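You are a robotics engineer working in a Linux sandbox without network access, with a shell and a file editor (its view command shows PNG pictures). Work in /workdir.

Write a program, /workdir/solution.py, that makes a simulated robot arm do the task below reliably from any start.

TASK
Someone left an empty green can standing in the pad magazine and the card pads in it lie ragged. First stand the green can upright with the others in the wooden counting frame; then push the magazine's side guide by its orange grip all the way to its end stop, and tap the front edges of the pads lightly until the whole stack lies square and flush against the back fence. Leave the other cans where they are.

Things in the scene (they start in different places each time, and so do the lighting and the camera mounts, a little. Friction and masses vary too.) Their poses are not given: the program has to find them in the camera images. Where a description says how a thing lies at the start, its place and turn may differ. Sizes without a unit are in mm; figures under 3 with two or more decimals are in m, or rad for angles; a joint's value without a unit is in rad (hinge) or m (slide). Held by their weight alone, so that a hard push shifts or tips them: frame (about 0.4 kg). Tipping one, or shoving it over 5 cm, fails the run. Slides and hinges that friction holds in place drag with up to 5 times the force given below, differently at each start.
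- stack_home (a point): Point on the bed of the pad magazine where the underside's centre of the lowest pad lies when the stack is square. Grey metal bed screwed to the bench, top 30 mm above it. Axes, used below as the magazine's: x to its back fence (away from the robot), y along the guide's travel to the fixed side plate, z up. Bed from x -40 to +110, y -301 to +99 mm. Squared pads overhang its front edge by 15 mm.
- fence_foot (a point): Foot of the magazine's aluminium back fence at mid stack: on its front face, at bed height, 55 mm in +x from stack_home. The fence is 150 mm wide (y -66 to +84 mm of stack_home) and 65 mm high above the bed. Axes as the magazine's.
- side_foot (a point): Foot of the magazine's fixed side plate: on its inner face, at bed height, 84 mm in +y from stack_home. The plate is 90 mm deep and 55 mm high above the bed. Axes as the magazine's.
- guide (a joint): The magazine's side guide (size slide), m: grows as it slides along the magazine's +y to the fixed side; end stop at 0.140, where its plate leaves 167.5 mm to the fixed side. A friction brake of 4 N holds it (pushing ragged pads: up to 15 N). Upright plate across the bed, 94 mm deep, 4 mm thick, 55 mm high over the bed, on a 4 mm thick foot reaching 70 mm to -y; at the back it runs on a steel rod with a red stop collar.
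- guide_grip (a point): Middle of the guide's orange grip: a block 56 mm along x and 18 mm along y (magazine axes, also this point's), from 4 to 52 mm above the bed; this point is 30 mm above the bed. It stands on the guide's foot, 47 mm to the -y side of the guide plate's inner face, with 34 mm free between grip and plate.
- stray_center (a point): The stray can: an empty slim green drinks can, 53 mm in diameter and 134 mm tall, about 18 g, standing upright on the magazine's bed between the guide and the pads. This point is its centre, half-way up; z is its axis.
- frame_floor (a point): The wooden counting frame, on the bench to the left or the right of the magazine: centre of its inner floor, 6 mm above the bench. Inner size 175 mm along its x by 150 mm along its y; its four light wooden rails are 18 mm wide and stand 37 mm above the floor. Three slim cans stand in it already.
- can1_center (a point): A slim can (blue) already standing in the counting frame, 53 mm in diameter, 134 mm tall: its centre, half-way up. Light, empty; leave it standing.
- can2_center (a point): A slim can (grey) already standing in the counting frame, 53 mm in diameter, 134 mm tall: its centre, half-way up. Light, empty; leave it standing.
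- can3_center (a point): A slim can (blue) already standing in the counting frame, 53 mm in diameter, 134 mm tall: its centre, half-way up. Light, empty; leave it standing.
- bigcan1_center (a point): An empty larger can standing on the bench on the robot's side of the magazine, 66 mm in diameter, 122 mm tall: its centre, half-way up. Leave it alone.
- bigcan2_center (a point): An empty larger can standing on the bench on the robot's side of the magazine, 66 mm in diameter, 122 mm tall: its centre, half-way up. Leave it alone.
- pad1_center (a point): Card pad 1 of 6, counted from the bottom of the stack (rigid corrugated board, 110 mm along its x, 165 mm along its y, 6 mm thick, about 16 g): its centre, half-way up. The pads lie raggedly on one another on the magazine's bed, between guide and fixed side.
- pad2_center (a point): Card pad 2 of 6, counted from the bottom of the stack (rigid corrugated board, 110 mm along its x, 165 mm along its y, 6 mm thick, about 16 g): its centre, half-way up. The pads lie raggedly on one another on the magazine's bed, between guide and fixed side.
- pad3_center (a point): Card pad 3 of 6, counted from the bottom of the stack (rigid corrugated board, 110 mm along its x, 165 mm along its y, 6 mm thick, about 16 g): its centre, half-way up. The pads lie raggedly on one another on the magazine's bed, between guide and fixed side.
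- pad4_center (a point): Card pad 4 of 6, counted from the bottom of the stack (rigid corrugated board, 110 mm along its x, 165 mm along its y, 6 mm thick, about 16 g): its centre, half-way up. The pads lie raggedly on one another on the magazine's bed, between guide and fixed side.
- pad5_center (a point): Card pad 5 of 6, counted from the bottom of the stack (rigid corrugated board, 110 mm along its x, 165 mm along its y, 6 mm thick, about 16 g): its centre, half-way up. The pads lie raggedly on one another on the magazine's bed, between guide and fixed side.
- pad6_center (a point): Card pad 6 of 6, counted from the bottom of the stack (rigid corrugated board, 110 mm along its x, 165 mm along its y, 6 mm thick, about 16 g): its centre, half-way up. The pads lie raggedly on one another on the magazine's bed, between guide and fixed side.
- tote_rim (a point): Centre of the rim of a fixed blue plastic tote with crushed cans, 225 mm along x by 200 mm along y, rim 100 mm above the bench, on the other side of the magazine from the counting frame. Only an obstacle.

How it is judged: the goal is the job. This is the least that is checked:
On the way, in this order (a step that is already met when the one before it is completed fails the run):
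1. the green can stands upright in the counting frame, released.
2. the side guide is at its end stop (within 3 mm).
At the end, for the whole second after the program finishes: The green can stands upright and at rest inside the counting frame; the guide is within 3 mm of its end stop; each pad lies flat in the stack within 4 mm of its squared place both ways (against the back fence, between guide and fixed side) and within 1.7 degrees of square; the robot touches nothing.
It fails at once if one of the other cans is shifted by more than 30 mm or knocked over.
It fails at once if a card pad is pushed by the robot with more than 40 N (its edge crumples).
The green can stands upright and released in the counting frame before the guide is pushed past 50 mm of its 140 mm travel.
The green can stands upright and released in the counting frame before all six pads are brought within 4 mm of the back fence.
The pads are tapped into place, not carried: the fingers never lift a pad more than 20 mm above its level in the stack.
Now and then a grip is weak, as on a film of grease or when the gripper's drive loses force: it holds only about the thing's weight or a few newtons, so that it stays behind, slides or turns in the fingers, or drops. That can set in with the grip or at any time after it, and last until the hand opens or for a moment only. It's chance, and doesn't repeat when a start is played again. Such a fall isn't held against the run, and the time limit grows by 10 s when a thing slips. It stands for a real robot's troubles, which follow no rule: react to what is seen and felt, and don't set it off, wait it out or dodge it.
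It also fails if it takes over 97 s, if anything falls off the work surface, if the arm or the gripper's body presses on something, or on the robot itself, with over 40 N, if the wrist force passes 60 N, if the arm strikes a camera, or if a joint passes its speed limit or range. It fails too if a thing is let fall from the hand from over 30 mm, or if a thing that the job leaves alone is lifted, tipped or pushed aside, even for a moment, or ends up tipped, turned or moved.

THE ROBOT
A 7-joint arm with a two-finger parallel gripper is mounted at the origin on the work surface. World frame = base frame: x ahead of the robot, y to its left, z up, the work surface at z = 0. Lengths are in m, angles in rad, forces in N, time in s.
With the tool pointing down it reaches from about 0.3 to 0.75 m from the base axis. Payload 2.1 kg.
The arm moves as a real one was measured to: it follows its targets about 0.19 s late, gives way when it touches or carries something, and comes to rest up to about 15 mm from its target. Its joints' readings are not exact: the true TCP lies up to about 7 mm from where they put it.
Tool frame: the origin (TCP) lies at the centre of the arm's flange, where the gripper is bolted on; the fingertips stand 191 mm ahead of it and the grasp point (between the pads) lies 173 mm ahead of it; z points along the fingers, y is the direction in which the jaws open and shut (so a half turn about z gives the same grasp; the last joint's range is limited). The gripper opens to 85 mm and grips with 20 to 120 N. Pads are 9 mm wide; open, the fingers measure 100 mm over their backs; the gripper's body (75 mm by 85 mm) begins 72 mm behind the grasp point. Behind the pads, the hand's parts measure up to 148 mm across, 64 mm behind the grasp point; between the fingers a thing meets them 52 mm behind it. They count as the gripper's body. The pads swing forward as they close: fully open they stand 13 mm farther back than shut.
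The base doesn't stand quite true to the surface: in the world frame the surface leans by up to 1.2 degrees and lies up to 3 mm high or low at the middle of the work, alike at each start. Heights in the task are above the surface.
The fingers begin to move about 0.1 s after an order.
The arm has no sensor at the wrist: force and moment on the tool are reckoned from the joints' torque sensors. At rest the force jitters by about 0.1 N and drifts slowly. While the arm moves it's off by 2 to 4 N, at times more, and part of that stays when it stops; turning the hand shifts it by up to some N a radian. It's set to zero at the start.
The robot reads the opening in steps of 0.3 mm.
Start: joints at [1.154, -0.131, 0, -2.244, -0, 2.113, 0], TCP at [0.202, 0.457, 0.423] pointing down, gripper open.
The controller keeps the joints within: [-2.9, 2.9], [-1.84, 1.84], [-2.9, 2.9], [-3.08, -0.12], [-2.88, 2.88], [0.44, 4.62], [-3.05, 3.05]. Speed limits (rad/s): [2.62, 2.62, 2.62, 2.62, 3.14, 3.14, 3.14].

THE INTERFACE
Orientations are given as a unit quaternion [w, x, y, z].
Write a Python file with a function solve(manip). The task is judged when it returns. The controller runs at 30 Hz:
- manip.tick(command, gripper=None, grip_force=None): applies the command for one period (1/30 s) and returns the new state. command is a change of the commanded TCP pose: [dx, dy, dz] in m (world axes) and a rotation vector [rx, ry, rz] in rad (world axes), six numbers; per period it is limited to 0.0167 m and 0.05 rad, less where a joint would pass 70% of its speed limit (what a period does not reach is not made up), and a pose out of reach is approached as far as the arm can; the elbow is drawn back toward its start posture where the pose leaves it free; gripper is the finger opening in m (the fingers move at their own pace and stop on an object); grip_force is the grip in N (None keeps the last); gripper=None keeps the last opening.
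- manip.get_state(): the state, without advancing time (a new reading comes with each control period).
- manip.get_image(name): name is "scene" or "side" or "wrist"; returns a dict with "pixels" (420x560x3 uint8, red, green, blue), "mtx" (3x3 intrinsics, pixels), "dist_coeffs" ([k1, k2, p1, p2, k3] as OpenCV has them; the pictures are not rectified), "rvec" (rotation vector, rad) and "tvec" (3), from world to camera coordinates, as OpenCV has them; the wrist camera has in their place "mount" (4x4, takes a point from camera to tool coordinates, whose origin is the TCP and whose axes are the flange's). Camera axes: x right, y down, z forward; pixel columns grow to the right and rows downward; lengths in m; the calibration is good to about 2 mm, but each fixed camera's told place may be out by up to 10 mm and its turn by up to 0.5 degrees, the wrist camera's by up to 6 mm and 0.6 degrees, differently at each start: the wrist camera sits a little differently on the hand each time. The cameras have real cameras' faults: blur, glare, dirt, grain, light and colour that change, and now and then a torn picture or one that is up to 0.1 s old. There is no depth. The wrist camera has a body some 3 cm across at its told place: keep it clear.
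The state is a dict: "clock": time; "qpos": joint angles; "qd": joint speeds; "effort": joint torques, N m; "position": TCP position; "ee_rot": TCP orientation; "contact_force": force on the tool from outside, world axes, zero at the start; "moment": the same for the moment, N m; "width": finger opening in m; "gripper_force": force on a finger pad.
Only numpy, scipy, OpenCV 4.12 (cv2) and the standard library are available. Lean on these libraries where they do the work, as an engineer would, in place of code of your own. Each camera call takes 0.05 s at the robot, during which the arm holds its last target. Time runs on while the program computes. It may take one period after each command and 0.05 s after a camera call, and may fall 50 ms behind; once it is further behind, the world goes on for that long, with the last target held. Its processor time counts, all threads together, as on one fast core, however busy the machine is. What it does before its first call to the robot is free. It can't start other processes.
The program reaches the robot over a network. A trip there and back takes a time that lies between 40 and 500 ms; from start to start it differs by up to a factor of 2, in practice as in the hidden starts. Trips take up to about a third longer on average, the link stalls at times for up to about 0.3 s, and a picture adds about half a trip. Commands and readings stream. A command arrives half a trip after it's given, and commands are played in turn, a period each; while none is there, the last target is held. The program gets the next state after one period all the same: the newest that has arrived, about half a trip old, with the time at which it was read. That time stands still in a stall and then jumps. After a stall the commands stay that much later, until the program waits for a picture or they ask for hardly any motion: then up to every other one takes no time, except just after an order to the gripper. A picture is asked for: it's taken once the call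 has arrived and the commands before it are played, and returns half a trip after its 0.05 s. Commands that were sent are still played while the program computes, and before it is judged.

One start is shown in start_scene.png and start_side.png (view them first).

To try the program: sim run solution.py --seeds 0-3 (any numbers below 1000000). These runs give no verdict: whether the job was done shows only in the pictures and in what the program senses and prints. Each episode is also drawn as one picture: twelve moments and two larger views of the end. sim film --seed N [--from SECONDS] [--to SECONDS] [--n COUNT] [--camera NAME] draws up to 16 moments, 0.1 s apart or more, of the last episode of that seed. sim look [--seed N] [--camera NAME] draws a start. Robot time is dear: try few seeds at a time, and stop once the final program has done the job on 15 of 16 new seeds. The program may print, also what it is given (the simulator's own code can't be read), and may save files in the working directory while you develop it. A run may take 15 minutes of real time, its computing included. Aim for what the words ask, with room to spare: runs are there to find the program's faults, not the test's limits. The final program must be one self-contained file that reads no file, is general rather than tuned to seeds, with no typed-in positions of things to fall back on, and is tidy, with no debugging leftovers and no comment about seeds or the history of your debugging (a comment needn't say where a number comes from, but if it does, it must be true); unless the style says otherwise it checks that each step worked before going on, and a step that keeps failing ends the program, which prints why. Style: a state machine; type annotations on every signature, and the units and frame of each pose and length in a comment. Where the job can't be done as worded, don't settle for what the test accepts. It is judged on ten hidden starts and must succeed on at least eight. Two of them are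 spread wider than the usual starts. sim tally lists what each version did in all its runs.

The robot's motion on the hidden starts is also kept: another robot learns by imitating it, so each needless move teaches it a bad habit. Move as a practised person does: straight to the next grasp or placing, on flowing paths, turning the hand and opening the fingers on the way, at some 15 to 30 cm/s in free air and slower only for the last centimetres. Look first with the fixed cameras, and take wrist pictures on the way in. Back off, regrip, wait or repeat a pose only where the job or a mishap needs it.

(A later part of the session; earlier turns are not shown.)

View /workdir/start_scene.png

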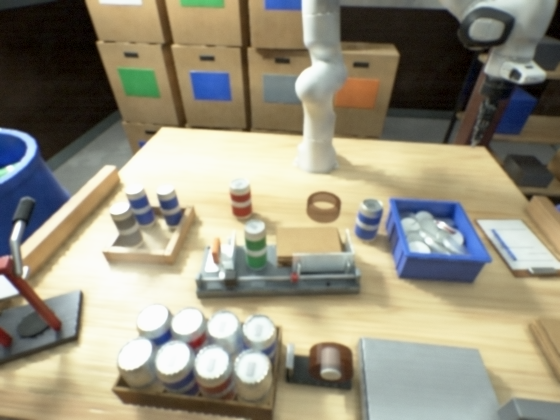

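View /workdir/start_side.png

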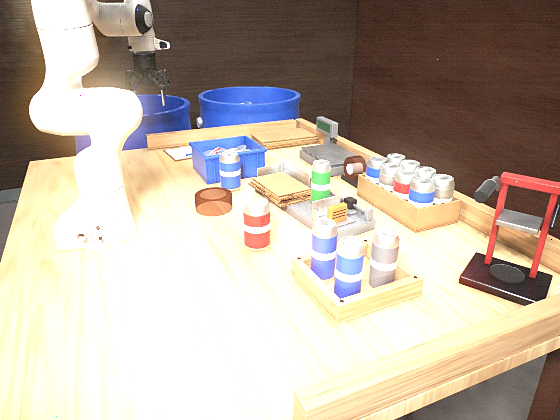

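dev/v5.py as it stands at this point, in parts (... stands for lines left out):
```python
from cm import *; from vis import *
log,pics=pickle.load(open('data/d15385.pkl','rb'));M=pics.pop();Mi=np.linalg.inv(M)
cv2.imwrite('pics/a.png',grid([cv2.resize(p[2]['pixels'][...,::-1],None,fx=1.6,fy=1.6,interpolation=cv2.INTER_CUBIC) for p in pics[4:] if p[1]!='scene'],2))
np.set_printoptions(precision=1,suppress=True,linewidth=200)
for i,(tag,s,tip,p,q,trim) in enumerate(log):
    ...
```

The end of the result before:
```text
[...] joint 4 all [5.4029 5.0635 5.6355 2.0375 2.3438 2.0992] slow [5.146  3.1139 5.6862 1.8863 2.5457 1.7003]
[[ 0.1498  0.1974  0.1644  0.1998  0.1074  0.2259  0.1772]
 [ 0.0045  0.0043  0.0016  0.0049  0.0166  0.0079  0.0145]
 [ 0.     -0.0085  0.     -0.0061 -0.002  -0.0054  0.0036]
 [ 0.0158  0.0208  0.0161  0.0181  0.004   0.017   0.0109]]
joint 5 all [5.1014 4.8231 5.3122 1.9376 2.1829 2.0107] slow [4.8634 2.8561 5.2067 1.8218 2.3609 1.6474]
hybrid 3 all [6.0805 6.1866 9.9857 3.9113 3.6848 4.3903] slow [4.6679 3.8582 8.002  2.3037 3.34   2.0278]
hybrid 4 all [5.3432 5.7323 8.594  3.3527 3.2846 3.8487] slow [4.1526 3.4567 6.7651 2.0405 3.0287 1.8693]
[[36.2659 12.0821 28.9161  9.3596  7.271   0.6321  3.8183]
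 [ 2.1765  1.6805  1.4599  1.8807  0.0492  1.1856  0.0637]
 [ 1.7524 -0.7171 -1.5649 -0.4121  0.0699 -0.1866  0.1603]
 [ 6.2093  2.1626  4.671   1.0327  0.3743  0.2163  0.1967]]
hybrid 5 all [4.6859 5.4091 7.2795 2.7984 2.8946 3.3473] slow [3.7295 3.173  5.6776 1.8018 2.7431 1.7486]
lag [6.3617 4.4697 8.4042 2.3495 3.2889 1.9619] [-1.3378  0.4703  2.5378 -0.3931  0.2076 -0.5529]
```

```bash
cd /workdir; cat >> dev/ident2.py <<'E'
print('per run')
for k in np.unique(K):
  m=K==k;best=None
  for d in range(2,8):
    C=Jt[m];e=E[m,d]
    X=np.concatenate([C*V[m,None],C*np.tanh(V[m]/.02)[:,None],C,C*A[m,None]],2)
    c=np.linalg.lstsq((X*W[:,None]).reshape(-1,28),(e*W).ravel(),rcond=None)[0];r=(e-X@c)*W*1000
    if best is None or r.std()<best[0]: best=(r.std(),d,r[mov[m]].std(0),c.reshape(4,7))
  print(k,best[1],best[2]);print(best[3])
E
python3 dev/ident2.py | sed -n '/per run/,$p'; python3 dev/tr.py r003 4 grasp_can carry_can place_can | tail -n +25
```

```text
per run
0 7 [4.9728 2.2394 4.5759 1.4968 2.3536 1.5131]
[[ 0.034   0.1103  0.0767  0.1085 -0.0161  0.1304  0.0578]
 [ 0.0033  0.0052  0.0002  0.0066  0.023   0.0106  0.0134]
 [ 0.003  -0.0074 -0.0028 -0.0042 -0.0017 -0.0071  0.0052]
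 [ 0.0005  0.0053  0.0024  0.0051 -0.0058  0.0047 -0.0053]]
1 7 [2.4588 1.6157 3.589  2.0863 1.9343 1.7091]
[[ 0.0908  0.1285  0.1306  0.1296  0.0436  0.1493  0.0986]
 [-0.0041  0.0014 -0.0043  0.0021  0.0171  0.0082  0.0128]
 [-0.0015 -0.007  -0.0017 -0.0073  0.001  -0.0012  0.0049]
 [ 0.0053  0.0101  0.005   0.0075 -0.0043  0.0077 -0.0021]]
2 7 [3.8068 3.8982 5.0333 2.028  1.8568 1.9273]
[[ 0.0661  0.117   0.0653  0.1151  0.0333  0.1379  0.0911]
 [ 0.007   0.0044  0.0022  0.0043  0.0123  0.0108  0.0146]
 [ 0.0163 -0.012  -0.0144 -0.0109  0.002  -0.002  -0.0019]
 [ 0.0062  0.0076  0.0145  0.004   0.0004  0.003   0.0011]]
3 7 [4.2946 2.761  4.8704 2.0598 1.792  1.4693]
[[ 0.0595  0.141   0.0536  0.1407  0.0579  0.1378  0.0817]
 [ 0.0049  0.0012  0.0053 -0.0011  0.0089  0.0073  0.0138]
 [ 0.0029 -0.0109 -0.0035 -0.0078 -0.0006 -0.0035  0.0009]
 [ 0.0064  0.0102  0.0082  0.0089  0.0021  0.0072 -0.0005]]
grasp 4.17 [  10.  -154.4  210.4] err [-1.3 -3.4 -1.7] trim [ 3.3  1.5 -2.8] rot [-0.9 -0.9  0.5] F [-1.7 -2.8  0.5] 85.1 0
grasp 4.29 [  14.4 -155.5  207.6] err [ 3.2 -4.5 -4.5] trim [ 3.3  1.5 -2.8] rot [-1.1 -0.3  0.4] F [-0.3 -1.3  0.2] 85.1 0
grasp 4.42 [  16.5 -152.   206.5] err [ 5.2 -1.  -5.6] trim [ 3.3  1.5 -2.8] rot [-1.  -0.1  0.7] F [ 0.4 -0.5  1. ] 85.1 0
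grasp 4.56 [  17.2 -150.1  206.7] err [ 6.   0.9 -5.4] trim [ 3.3  1.5 -2.8] rot [-0.7 -0.1  0.9] F [-0.3 -0.1  1.7] 85.1 0
grasp 4.67 [  17.7 -149.9  206.6] err [ 6.5  1.1 -5.5] trim [ 3.3  1.5 -2.8] rot [-0.5 -0.1  0.8] F [-0.3 -0.8  1.5] 85.1 0
grasp 4.73 [  17.9 -150.   206.5] err [ 6.7  1.  -5.6] trim [ 3.3  1.5 -2.8] rot [-0.4 -0.1  0.8] F [ 0.1 -0.7  1.4] 85.1 0
grasp 4.96 [  18.3 -149.4  205.9] err [ 7.1  1.6 -6.2] trim [ 3.3  1.5 -2.8] rot [-0.1 -0.   0.8] F [ 0.1 -1.2  0.8] 85.1 0
grasp 5.51 [  19.1 -147.8  205.3] err [ 7.7  3.2 -6.2] trim [-3.2 -1.8  2.9] rot [ 0.4 -0.   0.9] F [-1.6 -1.5  1.1] 85.1 0
grasp 5.65 [  19.1 -148.2  205.4] err [5.7 3.2 0.9] trim [-7.5 -3.9  5.5] rot [ 0.4 -0.   0.8] F [-1.4 -1.   1. ] 85.1 0
grasp 5.77 [  19.1 -150.6  206.9] err [ 1.2  1.4 18.8] trim [-9.  -4.1  3. ] rot [ 0.1 -0.1  0.4] F [-0.8 -2.1  1.1] 85.1 0
grasp 5.92 [  17.2 -153.7  207.1] err [-3.5 -1.3 38.6] trim [-9.9 -2.3  0.9] rot [-0.  -0.1 -0.2] F [-2.1 -0.8  1.5] 85.1 0
grasp 6.05 [  12.9 -154.1  198.1] err [-8.3 -1.6 49.5] trim [-7.6 -0.6 -1.3] rot [ 0.1  0.4 -0.3] F [-1.9 -1.3  1. ] 85.1 0
grasp 6.17 [  11.9 -153.7  181.3] err [-9.3 -1.2 52.5] trim [-2.8 -0.1 -4.5] rot [-0.   0.5 -0.3] F [-0.9 -1.   0.4] 85.1 0
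grasp 6.32 [  13.6 -152.4  156.5] err [-7.6  0.1 43. ] trim [ 0.6 -0.6 -3. ] rot [-0.3  0.4 -0. ] F [ 0.1 -1.7  0.2] 85.1 0
grasp 6.43 [  16.3 -151.8  135.3] err [-4.9  0.7 26.9] trim [ 1.9 -1.4 -1.3] rot [-0.6  0.3  0.2] F [-1.7 -1.6  0.1] 85.1 0
grasp 6.57 [  18.8 -152.3  115.2] err [-2.4  0.2  7.1] trim [ 1.7 -1.9 -1.4] rot [-0.9  0.4  0.3] F [-0.9 -1.1 -1.1] 85.1 0
grasp 6.71 [  19.1 -154.   104.7] err [-2.1 -1.5 -3.4] trim [ 1.5 -1.2  0.5] rot [-0.9  0.5  0.1] F [ 0.  -1.7 -1.7] 85.1 0
grasp 6.84 [  19.4 -155.7  103.8] err [-1.8 -3.2 -4.3] trim [2.1 0.7 4.5] rot [-0.6  0.5 -0.2] F [ 0.  -1.4 -0. ] 84.5 0
grasp 6.97 [  20.5 -156.5  104.3] err [-0.7 -4.  -3.9] trim [2.  3.  6.3] rot [-0.3  0.3 -0.4] F [-0.9 -1.1 -0.1] 66.7 0
carry 7.11 [  22.3 -155.5  106.8] err [ 1.1 -3.  -1.3] trim [1.1 4.6 6.7] rot [-0.   0.  -0.5] F [-1.6 -2.1 -0.1] 52.3 32
carry 7.24 [  23.7 -152.8  109.6] err [ 2.5 -0.3 -2.5] trim [-0.6  4.3  5.4] rot [ 0.2 -0.3 -0.3] F [-2.7 -1.7 -0.2] 52.3 32
carry 7.37 [  24.4 -149.7  110.7] err [  3.2   2.8 -18.4] trim [-2.3  2.1  4.9] rot [ 0.4 -0.4 -0.1] F [-2.  -0.2 -0.5] 52.3 32
carry 7.51 [  24.9 -147.8  111.6] err [  3.7   4.7 -43.2] trim [-3.5 -0.5  4.4] rot [ 0.5 -0.4  0.1] F [-2.  -1.  -1.6] 52.3 32
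carry 7.64 [  26.2 -148.4  118.9] err [  5.    4.1 -62.6] trim [-4.8 -2.   6.7] rot [ 0.7 -0.8 -0. ] F [-1.7 -1.4 -2.1] 52.3 32
carry 7.77 [  25.6 -150.2  137.1] err [  4.4   2.3 -71. ] trim [-5.9 -2.1 10.3] rot [ 0.8 -0.7  0. ] F [-2.5 -1.1 -1.5] 52.3 32
carry 7.92 [  24.4 -152.3  170.9] err [  3.1   3.5 -61.6] trim [-6.1 -1.1 11. ] rot [ 0.8 -0.5 -0.3] F [ 0.1 -1.4 -1.2] 52.3 32
carry 8.03 [  23.2 -152.7  198.4] err [  1.7  22.5 -46.8] trim [-5.7 -0.   7.7] rot [ 0.8 -0.4 -3.4] F [-1.4 -1.3 -0.4] 52.3 32
carry 8.18 [  22.2 -153.8  234.5] err [  0.1  56.1 -12.6] trim [-5.  -2.   6.2] rot [ 0.6 -0.6 -9. ] F [-1.4 -0.6  0.6] 52.3 32
carry 8.29 [  22.  -161.8  249.5] err [-0.7 85.5  2.4] trim [-4.6 -5.1  1.8] rot [  0.3  -0.9 -14. ] F [-0.9  1.   0.4] 52.3 32
carry 8.45 [  20.9 -194.6  255.9] err [-2.4 90.   8.8] trim [-4.2 -6.4  0.3] rot [ -0.   -1.2 -14.9] F [0.1 0.1 0.2] 52.3 32
carry 8.57 [  18.3 -232.2  253.2] err [-5.6 89.7  6.1] trim [-2.6 -3.3 -0.5] rot [ -0.3  -1.  -15.9] F [-1.1 -1.7 -0.4] 52.3 32
carry 8.71 [  15.6 -279.1  248.6] err [-8.9 80.2  1.5] trim [ 0.1 -0.1  0.7] rot [ -0.6  -0.5 -15.7] F [-1.  -2.3 -1.8] 52.3 32
carry 8.84 [  15.4 -316.9  246.5] err [-9.7 79.4 -0.6] trim [1.7 2.  3.2] rot [ -0.8   0.  -15.8] F [-0.6 -0.7  0.2] 52.3 32
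carry 8.97 [  17.  -351.   247.1] err [-8.6 74.8  0. ] trim [2.7 2.1 4.5] rot [ -1.    0.4 -14.1] F [ 0.4 -0.4 -0.2] 52.3 32
carry 9.10 [  18.8 -382.5  249.8] err [-6.9 54.3  2.7] trim [3.2 0.6 3.6] rot [-1.1  0.6 -9.7] F [ 0.1 -0.4  0.5] 52.3 32
carry 9.25 [  20.1 -417.3  252.2] err [-5.6 20.3  5.1] trim [ 3.7 -0.   1.8] rot [-0.9  0.5 -3.9] F [ 0.6 -1.3 -0.9] 52.3 32
carry 9.37 [  21.4 -435.4  251.3] err [-4.3  2.1  4.2] trim [ 3.7 -0.   1.8] rot [-0.6  0.2 -1.5] F [-1.2 -1.6  0.5] 52.3 32
carry 9.52 [  24.9 -442.8  247.5] err [-0.9 -5.3  0.4] trim [ 3.7 -0.   1.8] rot [-0.3  0.  -0.4] F [-0.6 -2.9 -0.3] 52.3 32
carry 9.62 [  27.7 -441.3  245.9] err [ 1.9 -3.8 -1.2] trim [ 3.7 -0.   1.8] rot [-0.2 -0.  -0.1] F [-0.9 -1.2  0.4] 52.3 32
place 10.21 [  31.1 -437.8  247.3] err [ 5.4 -0.2  0.3] trim [ 0.8 -0.2  2.3] rot [ 0.1 -0.4  0.2] F [-0.3 -1.5 -1.4] 52.3 32
place 10.34 [  31.1 -437.8  247.3] err [7.  2.  1.5] trim [-5.5 -0.2  3.2] rot [ 0.1 -0.4  0.2] F [-0.2 -1.5 -1.4] 52.3 32
place 10.47 [  31.  -438.1  247.3] err [12.1  9.1  8.4] trim [-8.4 -0.2  3.3] rot [ 0.1 -0.4  0.2] F [-0.4 -1.6 -1.9] 52.3 32
place 10.61 [  29.3 -440.1  246.7] err [14.3 12.6 22.8] trim [-10.    0.1   3.1] rot [ 0.1 -0.4 -0. ] F [ 0.3 -1.5 -0.9] 52.3 32
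place 10.75 [  21.9 -445.1  241. ] err [ 7.4  8.3 36.5] trim [-10.3   0.1   2.6] rot [ 0.6  0.1 -0.5] F [ 0.8 -1.9  0. ] 52.3 32
place 10.88 [  14.6 -451.   229.5] err [ 0.1  2.4 45. ] trim [-7.6  0.4  2.5] rot [ 1.   0.4 -0.7] F [-1.  -1.5 -1. ] 52.3 32
place 11.00 [  10.7 -454.   213.6] err [-3.8 -0.6 49.2] trim [-4.3  1.7  3.2] rot [ 0.9  0.5 -0.7] F [-0.1 -2.5 -0.2] 52.3 32
place 11.15 [  10.8 -452.7  193.1] err [-3.7  0.7 48.6] trim [-2.5  1.8  3.3] rot [ 0.5  0.2 -0.4] F [-0.5 -0.  -0.5] 52.3 32
place 11.27 [  12.5 -450.   176.3] err [-2.   3.4 51.7] trim [-2.5 -0.   2.8] rot [ 0.3 -0.  -0.1] F [ 0.1 -0.3  0.4] 52.3 32
place 11.42 [  13.9 -447.7  154.1] err [-0.6  5.7 46. ] trim [-3.4 -2.9  2.5] rot [ 0.2 -0.   0.2] F [-0.2 -0.9  0.9] 52.3 32
place 11.54 [  13.8 -448.1  135.4] err [-0.7  5.3 33.9] trim [-3.9 -5.3  3.1] rot [0.3 0.1 0.2] F [-0.9 -1.5 -0.4] 52.3 32
place 11.68 [  12.6 -450.4  115.8] err [-1.8  3.  15.3] trim [-3.4 -6.5  3.1] rot [ 0.4  0.4 -0. ] F [ 0.6 -1.7 -0.7] 52.3 32
place 11.81 [  11.5 -453.2  105. ] err [-3.   0.2  9. ] trim [-1.8 -5.6  3. ] rot [ 0.4  0.5 -0.2] F [ 1.1 -0.9  0.2] 52.3 32
place 11.94 [  11.4 -455.4  101.9] err [-3.1 -2.  10.6] trim [-0.1 -3.5  3. ] rot [ 0.3  0.4 -0.3] F [ 0.1 -1.4  0.3] 52.3 32
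place 12.08 [  13.6 -455.8  101.8] err [-0.9 -2.4 15.2] trim [ 0.3 -1.6  3. ] rot [ 0.   0.  -0.3] F [ 0.9 -1.7 -0.7] 52.3 32
place 12.20 [  15.6 -454.2   99.7] err [ 1.1 -0.8 17.7] trim [-1. -1.  3.] rot [-0.1 -0.2 -0.1] F [ 0.2 -1.4 -0.4] 52.3 32
place 12.35 [  16.4 -451.3   94.1] err [ 2.   2.  16.8] trim [-2.7 -2.3  3. ] rot [-0.1 -0.3  0.1] F [ 1.  -1.3  0.2] 52.3 32
place 12.48 [  15.4 -450.    88.7] err [ 0.9  3.4 16.1] trim [-3.5 -4.7  3. ] rot [ 0.1 -0.   0.3] F [ 0.  -1.6 -1. ] 52.3 32
place 12.61 [  13.9 -450.5   84.2] err [-0.5  2.9 10. ] trim [-3.  -6.5  3. ] rot [0.2 0.2 0.3] F [ 0.  -1.8 -0.9] 52.3 32
place 12.73 [  13.  -452.2   81. ] err [-1.5  1.2 -0.5] trim [-1.7 -6.8  3. ] rot [0.2 0.2 0.2] F [ 0.5 -1.6  0.7] 55.6 0
place 12.88 [  12.3 -454.7   80.1] err [-2.2 -1.3 -6.8] trim [-0.5 -5.7  2.9] rot [ 0.1  0.2 -0. ] F [-0.8 -1.3  0.3] 78.1 0
place 13.01 [  12.6 -456.    80.8] err [-1.9 -2.6 -9.1] trim [ 0.6 -3.6  2.6] rot [-0.   0.1 -0.1] F [-0.5 -1.7 -0.4] 85.1 0
place 13.15 [  14.9 -455.9   83.8] err [  0.3  -2.7 -18.8] trim [ 0.4 -2.   3.1] rot [-0.2 -0.2 -0. ] F [-0.7 -2.   0.3] 85.1 0
place 13.27 [  17.2 -454.8   86.7] err [  2.6  -1.8 -35.2] trim [-1.4 -1.7  3.5] rot [-0.4 -0.4  0.1] F [-1.1 -1.2  0. ] 85.1 0
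place 13.41 [  20.6 -454.4   94.4] err [  6.   -1.7 -47.5] trim [-4.  -2.   5.7] rot [-0.8 -0.9  0.3] F [-0.1 -2.4 -1. ] 85.1 0
place 13.53 [  21.  -454.2  108.7] err [  6.3  -1.7 -52. ] trim [-6.9 -1.8  7.7] rot [-0.8 -0.9  0.4] F [-0.8 -0.9 -0.5] 85.1 0
place 13.68 [  19.4 -453.5  132.8] err [  4.6  -1.2 -39. ] trim [-8.3 -1.7  7.7] rot [-0.5 -0.6  0.5] F [ 1.2 -1.  -0.7] 85.1 0
place 13.81 [  16.7 -453.   157.3] err [  2.   -0.6 -16.5] trim [-8.1 -1.8  6.6] rot [-0.2 -0.4  0.4] F [ 0.6 -1.5  0.1] 85.1 0
```

```bash
cd /workdir; cat > dev/ident3.py <<'E'
from cm import *; import sys
from scipy.optimize import least_squares
from scipy import signal
DOWN=Ro.from_euler('x',np.pi)
for f in sorted(glob.glob('data/%s'%sys.argv[1])):
    log=pickle.load(open(f,'rb'))[0]
    for tag in ('grasp_can','carry_can','place_can'):
        L=[l for l in log if l[0]==tag]
        t=np.array([l[1]['clock'] for l in L]);U=np.array([l[3] for l in L])
        Y=np.array([np.r_[l[1]['position']+(r:=Ro.from_quat(l[1]['ee_rot'],scalar_first=True)).apply([0,0,.178]),(r*DOWN.inv()).as_rotvec()] for l in L])
        n=len(L);off=t-np.arange(n)/30
        if tag=='grasp_can': n=95
        U,Y,t=U[:n],Y[:n],t[:n];tu=np.arange(n)/30;t=t-np.median(off[:n])
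        res=[]
        for ax in ([0,1,2],[5]):
            def r(p):
                b,a=signal.bilinear([1],[p[0],p[1],1],30);y=signal.lfilter(b,a,U[:,ax]-U[0,ax],axis=0)+U[0,ax]
                e=np.stack([np.interp(t-p[2],tu,c) for c in y.T],1)-Y[:,ax];return (e-e.mean(0)).ravel()
            o=least_squares(r,[.02,.2,.1],bounds=([1e-4,.01,0],[.2,1,.5]));res.append((o.x,'%.1f'%(o.fun.std()*1000)))
        print(f[5:9],tag,*res[0],*res[1])
E
python3 dev/ident3.py 'r0*'
```

```text
r000 grasp_can [0.0013 0.0828 0.2334] 4.3 [0.0025 0.113  0.1584] 5.2
r000 carry_can [0.0126 0.1168 0.1684] 3.3 [0.0031 0.1915 0.1416] 4.9
r000 place_can [0.0052 0.126  0.1871] 3.0 [0.0037 0.4244 0.1667] 4.8
r001 grasp_can [0.0115 0.1462 0.1996] 4.3 [0.0003 0.1584 0.1959] 3.8
r001 carry_can [0.0177 0.1479 0.1629] 4.0 [0.0001 0.1497 0.2   ] 5.5
r001 place_can [0.0087 0.1173 0.238 ] 2.6 [0.0424 0.3606 0.    ] 3.7
r002 grasp_can [0.0084 0.1056 0.1982] 4.3 [0.0125 0.1323 0.1323] 3.8
r002 carry_can [0.0091 0.1005 0.2409] 3.4 [0.0001 0.1727 0.2287] 6.0
r002 place_can [0.0031 0.1269 0.2167] 3.4 [0.0001 1.     0.2949] 5.9
r003 grasp_can [0.0066 0.1007 0.2112] 4.7 [0.0258 0.1988 0.0917] 5.0
r003 carry_can [0.0101 0.1018 0.2167] 3.7 [0.0001 0.1508 0.1877] 4.4
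r003 place_can [0.0062 0.1351 0.2018] 2.4 [0.001  0.0154 0.3999] 4.0
```

```bash
cd /workdir; python3 - <<'E'
import re
s=open('solution.py').read()
def rep(a,b,n=1):
    global s
    assert s.count(a)>=1,a
    s=s.replace(a,b)
def between(a,b,new):
    global s
    i=s.index(a);j=s.index(b,i);s=s[:i]+new+s[j:]
rep('''A "hand pose" is six numbers in the world: the point between the open fingertips (m), then the
rotation vector (rad) that turns the hand from pointing straight down with tool x along world x.''',
'''A "hand pose" is six numbers in the world: the point between the open fingertips (m), then the roll,
pitch and yaw (rad, about world x, y, z in turn) from pointing straight down with tool x along world x.''')
rep('''def hand(point: Array, yaw: float) -> Array:
    """The hand pose pointing down at a point (m, world), turned by yaw (rad)."""
    return np.r_[point, 0.0, 0.0, yaw]
''','''def hand(point: Array, yaw: float, pitch: float = 0.0) -> Array:
    """The hand pose at a point (m, world) with a yaw and a pitch (rad)."""
    return np.r_[point, 0.0, pitch, yaw]


def attitude(pose: Array) -> Rotation:
    """The rotation from tool to world at a hand pose."""
    return Rotation.from_euler("xyz", pose[3:]) * DOWN


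def nearest_angle(angle: float, near: float) -> float:
    """The angle (rad), give or take whole turns, that is closest to another."""
    return near + (angle - near + np.pi) % (2 * np.pi) - np.pi
''')
rep('''        values = least_squares(lambda trial: np.r_[weight * miss(trial), 0.5 * (trial - start) / spread], values,
                               x_scale=spread, loss="cauchy", f_scale=0.2 * reach + 0.2, max_nfev=8).x
''','''        def residuals(trial: Array) -> Array:
            off, scale = miss(trial), 0.25 * reach + 0.3
            return np.r_[weight * off / np.hypot(1, off / scale), 1.5 * (trial - start) / spread]  # outliers level off

        values = least_squares(residuals, values, x_scale=spread, max_nfev=10).x
''')
between('def find_standing_can','def find_held_can','''def find_standing_can(view: View, guess: Array, reach: float) -> Array | None:
    """The green can's foot (m, world) in a wrist view, if it stands within `reach` (m) of a guess, on its level."""
    feet = grid(guess, reach, reach, 0.002).reshape(-1, 3)
    lids = view.edge_score(feet[:, None, None] + arc(LID_RADIUS, CAN_HEIGHT, count=24), contrast)
    best = (green_can_score(view, feet) + 2 * lids).argmax()
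    can, share = fit_can(view, lambda v: placement(feet[best] + np.r_[v, 0]), (0, 0), (0.005, 0.005))
    print("  standing", lids[best], green_can_score(view, feet)[best], share, can[:3, 3] - feet[best])  # DEV
    return can[:3, 3] if share > 0.4 and lids[best] > 0.11 else None


''')
rep("(red, 1.0, 82, -22, 28, -276, -264), (red, 1.0, 52, 84, 92, -70, -62)]","(red, 1.0, 82, -22, 28, -280, -240), (red, 1.0, 52, 84, 92, -70, -62)]")
rep("(warm, -1.0, 30, -38, -28, -215, -125), (warm, 1.0, 30, -56, -44, -295, -125),","(warm, -1.0, 30, -38, -28, -195, -125), (warm, 1.0, 30, -56, -44, -295, -125),")
rep("(warm, 0.5, 30, -30, 100, -320, -308),","(warm, 1.0, 30, -30, 100, -316, -306),\n    (warm, -1.0, 30, -30, 100, -298, -290),")
rep("(warm, 0.5, 30, -35, 75, -307, -303), (warm, -0.5, 30, -35, 75, -299, -295)]","(warm, 1.0, 30, -35, 75, -307, -303), (warm, -1.0, 30, -35, 75, -299, -295)]")
between("    room = (FRAME_HALF","@dataclass\nclass Stack",'''    gaps = list((FRAME_HALF - np.abs(local[:, :2]) - CAN_RADIUS).T)  # to the rails, then to each can
    for _ in range(3):
        if lids.max() < 0.08:
            return None
        print("    lid", lids.max(), local[lids.argmax()])  # DEV
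        gaps.append(np.linalg.norm(local - local[lids.argmax()], axis=1) - 2 * CAN_RADIUS)
        lids = np.where(gaps[-1] < -0.004, -np.inf, lids)
    best = np.exp(-np.array(gaps) / 0.006).sum(0).argmin()
    print("  frame", score, share, values, frame[:3, 3] - guess[:3, 3], np.degrees(yaw_of(frame) - yaw_of(guess)), np.array(gaps)[:, best], local[best], lids.max())  # DEV
    return (frame, feet[best]) if share > 0.35 and np.array(gaps)[:, best].min() > 0.005 else None


''')
between("@dataclass\nclass Stack","# ------------------------------------------------------------------ the arm",'''@dataclass
class Stack:
    """The magazine as the wrist camera sees it from over the pads."""
    magazine: Array  # placement
    guide_short: float  # m that the guide lacks to its end stop
    overhang: float  # m by which the pads' front edge stands out, at its worse end


def find_stack(view: View, guess: Array) -> Stack | None:
    """Measure the magazine, its guide and the pads' front edge in a wrist view from over the stack."""
    # Edges in mm, magazine frame; each runs so that the warmer side (card, wood or their reflection) is on its left.
    fixed = edges([(-40, -160, 30), (-40, -240, 30)], [(55, 80, 95), (55, -60, 95)],
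                  [(-35, 84.3, 85), (50, 84.3, 85)], [(50, 87.7, 85), (-35, 87.7, 85)], spacing=3)
    guide = edges([(50, -83.8, 85), (-35, -83.8, 85)], spacing=3)
    pad = edges([(35, -82.5, 66), (-55, -82.5, 66)], [(-55, 82.5, 66), (35, 82.5, 66)], spacing=3)
    on_pad = np.arange(len(fixed) + len(guide) + len(pad))[:, None] >= len(fixed) + len(guide)

    def magazine(values: Array) -> Array:
        return nudged(guess, values) @ placement(0.066 * UP, (*values[4:6], 0)) @ placement(-0.066 * UP)

    def model(values: Array) -> Array:
        top = apply(placement((0, values[7], 0), (0, 0, values[8])), pad)
        return apply(magazine(values), np.concatenate([fixed, guide - [0, values[6], 0], top]))

    def response(step: Array) -> Array:
        return np.where(on_pad, contrast(step), warm(step) - 0.3 * bright(step))

    shifts = np.mgrid[-10:11:1.0, -10:11:1.0, -6:7:2.0].reshape(3, -1).T * MM
    moved = model(np.zeros(9)) + (shifts @ guess[:3, :3].T)[:, None, None]
    shift = shifts[view.edge_score(moved, lambda step: response(step.swapaxes(0, 1)).T).argmax()]
    values, share = fit_edges(view, model, np.r_[shift, np.zeros(6)],
                              (0.004, 0.004, 0.004, 0.02, 0.01, 0.01, 0.004, 0.002, 0.02), response, (6, 4, 2))
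    view.drawn = model(values)  # DEV
    level = nudged(guess, values)
    xs = np.arange(-100, -48, 0.5)
    fronts = []
    for ys in ((-75, -15), (15, 75)):
        lines = np.array([edges([(x, ys[0], 66), (x, ys[1], 66)], spacing=2) for x in xs])
        middle, normal = view.across(apply(magazine(values), lines))
        fronts.append(xs[contrast((view.at(middle + normal) - view.at(middle - normal)).mean(1)).argmax()] * MM)
    print("  stack", share, shift, values, fronts)  # DEV
    return Stack(level, values[6], STACK_FRONT - min(fronts)) if share > 0.5 else None


''')
between("@dataclass\nclass Leg","    def fixed_view",'''@dataclass
class Leg:
    """A straight piece of a path."""
    goal: Array  # hand pose
    speed: float  # m/s
    opening: float | None = None  # m, ordered once the hand is on this leg
    touching: bool = False  # the hand leans on something, so its errors are not to be trimmed out


class Arm:
    """Leads the hand along smooth paths and makes up for the arm's sag and friction."""

    LAG = 0.13  # s, time constant with which the hand follows its targets, not counting the link's delay
    SLACK = 0.004  # m, by which friction keeps the hand behind its target
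    TRIM_RATE = 1.3  # 1/s
    BLEND = 17  # periods over which corners, starts and stops are rounded
    TURN_SPEED = 1.2  # rad/s
    LEVER = np.array([1, 1, 1, 0.2, 0.2, 0.2])  # m per unit of each part of a hand pose

    def __init__(self, manip: Any) -> None:
        self.manip = manip
        self.goal = np.zeros(6)  # hand pose that is wanted now
        self.read(manip.get_state())
        self.goal, self.sent = self.pose.copy(), self.pose.copy()  # `sent` is the hand pose last commanded
        self.trim = np.zeros(6)  # added to the goal against sag
        self.lead = np.zeros(3)  # m, world, added to the goal against friction
        self.expected = deque([self.goal] * 11, 11)  # hand poses that the next reading may show
        self.opening, self.grip_force = OPEN, GRIP_FORCE  # m, N
        self.mount = np.eye(4)  # wrist camera's placement in the tool frame

    def read(self, state: dict[str, Any]) -> None:
        """Take in a state: the tool's placement, the hand pose and the force on it (N, world)."""
        turn = Rotation.from_quat(state["ee_rot"], scalar_first=True)
        roll, pitch, yaw = (turn * DOWN.inv()).as_euler("xyz")
        self.state = state
        self.tool = placement(state["position"], turn.as_rotvec())
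        self.pose = np.r_[apply(self.tool, (0, 0, TIP)), roll, pitch, nearest_angle(yaw, self.goal[5])]
        self.force = np.array(state["contact_force"])

    def tick(self, goal: Array, steer: bool = True, soft: Array | None = None) -> None:
        """Aim at a hand pose for one period. `steer` trims out errors, except along the direction `soft` (world)."""
        self.expected.append(self.expected[-1] + (goal - self.expected[-1]) * PERIOD / self.LAG)
        if steer:
            errors = (np.array(self.expected) - self.pose) * self.LEVER
            if soft is not None:
                errors[:, :3] -= np.outer(errors[:, :3] @ soft, soft)
            error = np.clip(errors[np.linalg.norm(errors, axis=1).argmin()], -0.008, 0.008)
            speed = np.linalg.norm((goal - self.expected[-1]) * self.LEVER) / self.LAG
            self.trim = np.clip(self.trim + self.TRIM_RATE * PERIOD * error / (1 + (speed / 0.15) ** 2), -0.02, 0.02)
        self.lead += 0.5 * (goal - self.goal)[:3]
        self.lead *= self.SLACK / max(np.linalg.norm(self.lead), self.SLACK)
        target = goal + self.trim / self.LEVER + np.r_[self.lead, 0, 0, 0]
        old, new = attitude(self.sent), attitude(target)
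        shift = target[:3] - self.sent[:3] - TIP * (new.apply(UP) - old.apply(UP))
        self.goal, self.sent = goal, target
        self.read(self.manip.tick(np.r_[shift, (new * old.inv()).as_rotvec()], self.opening, self.grip_force))

    def move(self, *legs: Leg, stop: Callable[[], bool] | None = None) -> bool:
        """Follow the legs in one flowing motion; False if `stop` cut it short."""
        poses = np.array([self.goal] + [leg.goal for leg in legs])
        times = np.cumsum([0] + [max(np.linalg.norm(d[:3]) / leg.speed, np.linalg.norm(d[3:]) / self.TURN_SPEED, MM)
                                 for d, leg in zip(np.diff(poses, axis=0), legs)])
        window = np.hanning(self.BLEND) / np.hanning(self.BLEND).sum()
        clock = np.arange((3 - self.BLEND) * PERIOD, times[-1] + (self.BLEND - 1) * PERIOD, PERIOD)
        path = np.column_stack([np.convolve(np.interp(clock, times, part), window, "valid") for part in poses.T])
        for index, goal in enumerate(path):
            leg = legs[np.searchsorted(times[1:-1], (index - self.BLEND * 0.7) * PERIOD)]  # the one the hand is on
            if leg.opening is not None:
                self.opening = leg.opening
            self.tick(goal, steer=not leg.touching)
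            if stop is not None and stop():
                return False
        return True

    def wait(self, until: Callable[[], bool], limit: float, steer: bool = True) -> bool:
        """Keep the goal until a condition holds, for at most `limit` (s)."""
        for _ in range(round(limit / PERIOD)):
            if until():
                return True
            self.tick(self.goal, steer)
        return until()

    def press(self, direction: Array, speed: Callable[[], float], done: Callable[[], bool], reach: float,
              steer: bool = True) -> bool:
        """Advance along a direction (world) at `speed` (m/s) until done; False after `reach` (m) without it."""
        travelled = pace = 0.0
        while not done():
            if travelled > reach:
                return False
            pace += np.clip(speed() - pace, -0.012, 0.012)
            travelled += pace * PERIOD
            self.tick(self.goal + np.r_[direction * pace * PERIOD, 0, 0, 0], steer, direction)
        return True

''')
rep("[self.goal] * 8)","[self.goal] * self.expected.maxlen)")
rep("self.layout.can + 0.16","self.layout.can + 0.16") if 0 else 0
rep("over = hand(np.r_[layout.spot[:2], CARRY_HEIGHT], self.placing_yaw())","over = hand(np.r_[0.75 * layout.spot[:2] + 0.25 * layout.frame[:2, 3], CARRY_HEIGHT], self.placing_yaw())")
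rep("CARRY_HEIGHT = 0.255","CARRY_HEIGHT = 0.262")
between("        foot = DOWN.apply(self.held","        foot = self.look(",'''        foot = attitude(hand(layout.spot, yaw)).apply(self.held[:3, 3] - TIP * UP)  # m from the hand, world axes
        down = layout.spot - foot
        if not arm.move(Leg(hand(down + 0.145 * UP, yaw), NEAR), Leg(hand(down + 0.005 * UP, yaw), NEAR), stop=self.can_lost):
            return State.RECOVER_CAN
        self.set_down(layout.spot[2] + GRASP_HEIGHT)
        print("  landed", arm.pose[:3] - down, arm.pose[2] - layout.spot[2])  # DEV
        arm.move(Leg(hand(np.r_[down[:2], arm.pose[2]], yaw), 0.06, OPEN, touching=True), Leg(hand(layout.spot + 0.175 * UP, yaw), NEAR))
''')
rep("    def recover_can(self)",'''    def set_down(self, expected: float) -> None:
        """Lower the hand until the can bears on what is under it, due at a hand height (m, world) of `expected`."""
        arm = self.arm
        recent: deque[tuple[float, float]] = deque(maxlen=10)  # m of height, N of upward force

        def landed() -> bool:
            recent.append((arm.pose[2], arm.force[2]))
            sunk, eased = recent[0][0] - arm.pose[2], arm.force[2] - recent[0][1]
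            return (sunk < 0.003 and eased > 2.0 and arm.pose[2] - arm.goal[2] > 0.012) or arm.pose[2] < expected - 0.008

        arm.press(-UP, lambda: 0.04, landed, 0.06)

    def recover_can(self)''')
rep("recent: deque[tuple[float, float]] = deque(maxlen=16)","recent: deque[tuple[float, float]] = deque(maxlen=18)")
rep("push > recent[0][1] + 5.0","push > recent[0][1] + 6.0")
rep("to_go() < 0.005 and","to_go() < 0.008 and")
rep("stopped, 0.30)","stopped, 0.32, steer=False)")
rep('''        arm.move(Leg(self.at_magazine(x, y - 0.016, z), 0.2), soft=along)
        arm.move(Leg(self.at_magazine(x, y - 0.012, 0.135), 0.2), Leg''','''        arm.move(Leg(self.at_magazine(x, y - 0.018, z), 0.2, touching=True), Leg(self.at_magazine(x, y - 0.012, 0.135), 0.2),
                 Leg''')
rep('''        arm.move(Leg(self.at_magazine(x - 0.022, y, z + 0.002), NEAR), soft=inward)
        arm.move(Leg(self.at_magazine(x - 0.02, y, 0.10), 0.2), Leg''','''        arm.move(Leg(self.at_magazine(x - 0.022, y, z + 0.002), 0.12, touching=True), Leg(self.at_magazine(x - 0.02, y, 0.10), 0.2),
                 Leg''')
open('solution.py','w').write(s)
E
cat > dev/re.py.txt <<'E'
E
rm dev/re.py.txt
cat > dev/replay.py <<'E'
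from cm import *; from wrap import *; S=load()
from vis import draw
class M0:
    def __init__(s,im,st): s.im,s.st=im,st
    def get_state(s): return dict(s.st,qd=np.zeros(7))
    def get_image(s,n): return s.im
def wv(p,mount):
    a=S.Arm(M0(p[2],p[3]));a.mount=mount;v=a.wrist_view();v.pixels=np.uint8(np.clip(np.exp(v.colours)-.08*p[2]['pixels'].mean(),0,255)*(0.6+0.4*v.clear[...,None]));return a,v
if __name__=='__main__':
  out=[]
  for f in sorted(sum([glob.glob('data/%s*'%n) for n in sys.argv[2:]],[])):
    log,pics,mount,_=pickle.load(open(f,'rb'));print(f);seen=set();M=None
    fv=lambda p:S.View(p,np.linalg.inv(S.placement(p['tvec'],p['rvec'])))
    L=S.survey(fv(pics[0][2]),fv(pics[1][2]))
    for p in pics[3:]:
        if p[1]!='wrist' or (p[0] in seen and p[0]!='inspect_stack'): continue
        seen.add(p[0]);a,v=wv(p,mount);img=None
        if p[0]=='grasp_can':
            M=S.find_magazine(v,L.magazine);c=S.find_standing_can(v,np.r_[L.can[:2],M[2,3]+.03],.035)
            img=draw(v,np.concatenate([S.apply(M,S.BED_EDGES),c+S.arc(.022,.134)]))
        if p[0]=='carry_can':
            c=S.find_held_can(v,a.tool)
            if c is None: continue
            v.hide(S.apply(c, np.concatenate([S.arc(.0285, z) for z in (0, .134)])));F,sp=S.find_free_spot(v,L.frame)
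            img=draw(v,np.concatenate([S.apply(F,S.rectangle(87.5,75,43)),S.apply(c,np.concatenate([S.arc(.022,.134),S.arc(.0265,.111)]))]))
        if p[0]=='place_can': S.find_standing_can(v,pickle.loads(p[4])['spot'],.025)
        if p[0]=='inspect_stack':
            st=S.find_stack(v,M);img=draw(v,v.drawn)
            if st: M=st.magazine
        if img is not None and p[0].startswith(sys.argv[1]): out.append(img[100:720,110:1010])
  if out: cv2.imwrite('pics/a.png',grid(out,2) if len(out)<7 else cv2.resize(grid(out,3),None,fx=.72,fy=.72,interpolation=cv2.INTER_AREA))
E
python3 dev/replay.py insp r00
```

View /workdir/pics/a.png

```text
data/r000_17291.pkl
  survey 0.38651478 1.6977749973082112 1.758001145742444 [15.8 29.3 16.6  0. ] [0.5249 0.1001] 13.7509870831398 [ 0.4693 -0.4407] -1.7188733853924392 [ 0.0058 -0.1663  0.03  ]
  magazine 2.5116673950308543 0.9042553191489362 [-0.0015 -0.0002  0.0036  0.0089] [0.0021 0.0023 0.0036]
  standing 0.24765664 0.16552019 0.631578947368421 [ 0.0002 -0.0006  0.    ]
  held 0.8614581441879272 0.6571428571428571 [0.0015 0.01   0.02  ] [-0.002   0.0003 -0.0977] [0.0043 0.0037 1.    ]
    lid 0.30513227 [-0.049   0.0455  0.006 ]
    lid 0.30262324 [ 0.035  -0.0445  0.006 ]
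    lid 0.14493965 [-0.033  -0.0345  0.006 ]
  frame 1.2176216257538983 0.5454545454545454 [ 0.0009  0.0003 -0.0014 -0.0136] [-0.0073 -0.0074 -0.0014] -0.7767487120816471 [0.03   0.021  0.029  0.0191 0.0361] [0.031  0.0275 0.006 ] 0.054964334
  standing 0.27470413 0.16615081 0.5526315789473685 [-0.0011 -0.0003  0.    ]
  stack 1.0 [-0.005 -0.001 -0.002] [-0.0044 -0.0011 -0.0026 -0.0024  0.0014 -0.0028 -0.0001  0.0002 -0.0078] [np.float64(-0.065), np.float64(-0.0675)]
  stack 0.9876543209876543 [0.    0.001 0.   ] [ 0.0008  0.0007 -0.0003 -0.0006  0.0017 -0.0061  0.0001 -0.      0.0094] [np.float64(-0.0565), np.float64(-0.056)]
data/r001_16467.pkl
  survey 0.804315 2.4268851307620025 2.0812635070801218 [39.6 36.7 39.2  2.4] [0.6052 0.1025] -12.032113697747265 [ 0.4929 -0.3984] -5.1566201561773815 [-0.0016 -0.1614  0.03  ]
  magazine 3.226406841428612 0.8979591836734694 [-0.0016  0.0008  0.0046 -0.0037] [0.019  0.0004 0.0046]
  standing 0.20392132 0.52893853 0.5789473684210527 [-0.0008  0.0001  0.    ]
  held 0.9558152093887329 0.7258064516129032 [0.0045 0.012  0.    ] [ 0.0026 -0.     -0.1026] [0.0097 0.0083 0.9999]
    lid 0.2959018 [-0.049   0.0395  0.006 ]
    lid 0.27796686 [ 0.023  -0.0405  0.006 ]
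    lid 0.2642747 [-0.059  -0.0425  0.006 ]
  frame 1.2553258982565147 0.6413043478260869 [-0.0007 -0.0009  0.0005 -0.0228] [0.0177 0.0035 0.0005] -1.306224052408379 [0.026  0.019  0.0316 0.018  0.0654] [0.035  0.0295 0.006 ] 0.062034443
  standing 0.27749756 0.031176805 0.5657894736842105 [ 0.0002 -0.0012  0.    ]
data/r002_18216.pkl
  survey 0.87190974 2.0374814336848583 2.1118661689265332 [40.4 36.4 23.9  0.2] [0.575  0.0946] 1.718873385392503 [ 0.5266 -0.3849] -6.8754935415698535 [ 0.0101 -0.1649  0.03  ]
  magazine 2.5926796133416103 0.8645833333333334 [-0.0025  0.0011  0.0032  0.0038] [ 0.0075 -0.0029  0.0032]
  standing 0.21177943 0.44140267 0.6447368421052632 [-0.0008 -0.0003  0.    ]
  held 0.9741310367584228 0.6557377049180327 [0.0015 0.008  0.    ] [-0.0012 -0.     -0.0946] [0.0024 0.0056 1.    ]
    lid 0.30053806 [-0.053   0.0215  0.006 ]
    lid 0.188263 [-0.045  -0.0525  0.006 ]
    lid 0.13310851 [ 0.039  -0.0525  0.006 ]
  frame 1.1046144495346655 0.4907749077490775 [-0.0006 -0.0002  0.0008 -0.0231] [0.0048 0.0134 0.0008] -0.17984772610774466 [0.032  0.025  0.029  0.0531 0.0237] [0.029  0.0235 0.006 ] 0.031586803
  standing 0.2850263 0.28070092 0.8289473684210527 [-0.0012 -0.0008  0.    ]
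  stack 0.9640287769784173 [-0.004  0.    -0.004] [-0.0054 -0.001  -0.0019  0.0112 -0.001  -0.0004 -0.0004  0.0007 -0.0152] [np.float64(-0.0805), np.float64(-0.0775)]
  stack 0.9691358024691358 [0.001 0.001 0.   ] [ 0.0005  0.0006  0.0005  0.0007 -0.0009 -0.008  -0.0002  0.0003 -0.0042] [np.float64(-0.058), np.float64(-0.057)]
data/r003_14561.pkl
  survey 0.6204313 1.8273300110573316 2.0661715713115743 [51.7 34.7 27.9  0.4] [ 0.589  -0.0211] -12.032113697747265 [ 0.4859 -0.4921] -8.594366926962323 [ 0.0194 -0.1584  0.03  ]
  magazine 3.0369612181841865 0.8913043478260869 [ 0.0023 -0.001   0.0029 -0.0165] [ 0.0129 -0.0079  0.0029]
  standing 0.22932024 0.43041897 0.7236842105263158 [-0.0004 -0.0006  0.    ]
  held 0.8239801416397095 0.6451612903225806 [0.003 0.008 0.   ] [ 0.0001  0.0005 -0.0945] [0.009  0.0103 0.9999]
    lid 0.26732513 [-0.051   0.0435  0.006 ]
    lid 0.26253834 [ 0.035  -0.0445  0.006 ]
    lid 0.1936213 [-0.047  -0.0425  0.006 ]
  frame 1.1596020127785827 0.6133828996282528 [ 0.0003 -0.0011  0.0008 -0.0195] [ 0.0068 -0.012   0.0008] 0.030312835128548616 [0.032  0.021  0.0286 0.0192 0.0503] [0.029  0.0275 0.006 ] 0.02475869
  standing 0.24468575 0.0919044 0.631578947368421 [-0.0012 -0.0001  0.    ]
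  stack 0.967948717948718 [-0.004 -0.001 -0.002] [-0.0034 -0.0016 -0.0018  0.0141  0.0066 -0.0029  0.0001  0.0008 -0.012 ] [np.float64(-0.0845), np.float64(-0.0755)]
  stack 0.9725274725274725 [0.    0.001 0.   ] [-0.0001  0.0003  0.001  -0.0012  0.0056 -0.0066 -0.0003  0.0006  0.0132] [np.float64(-0.0575), np.float64(-0.057)]
```

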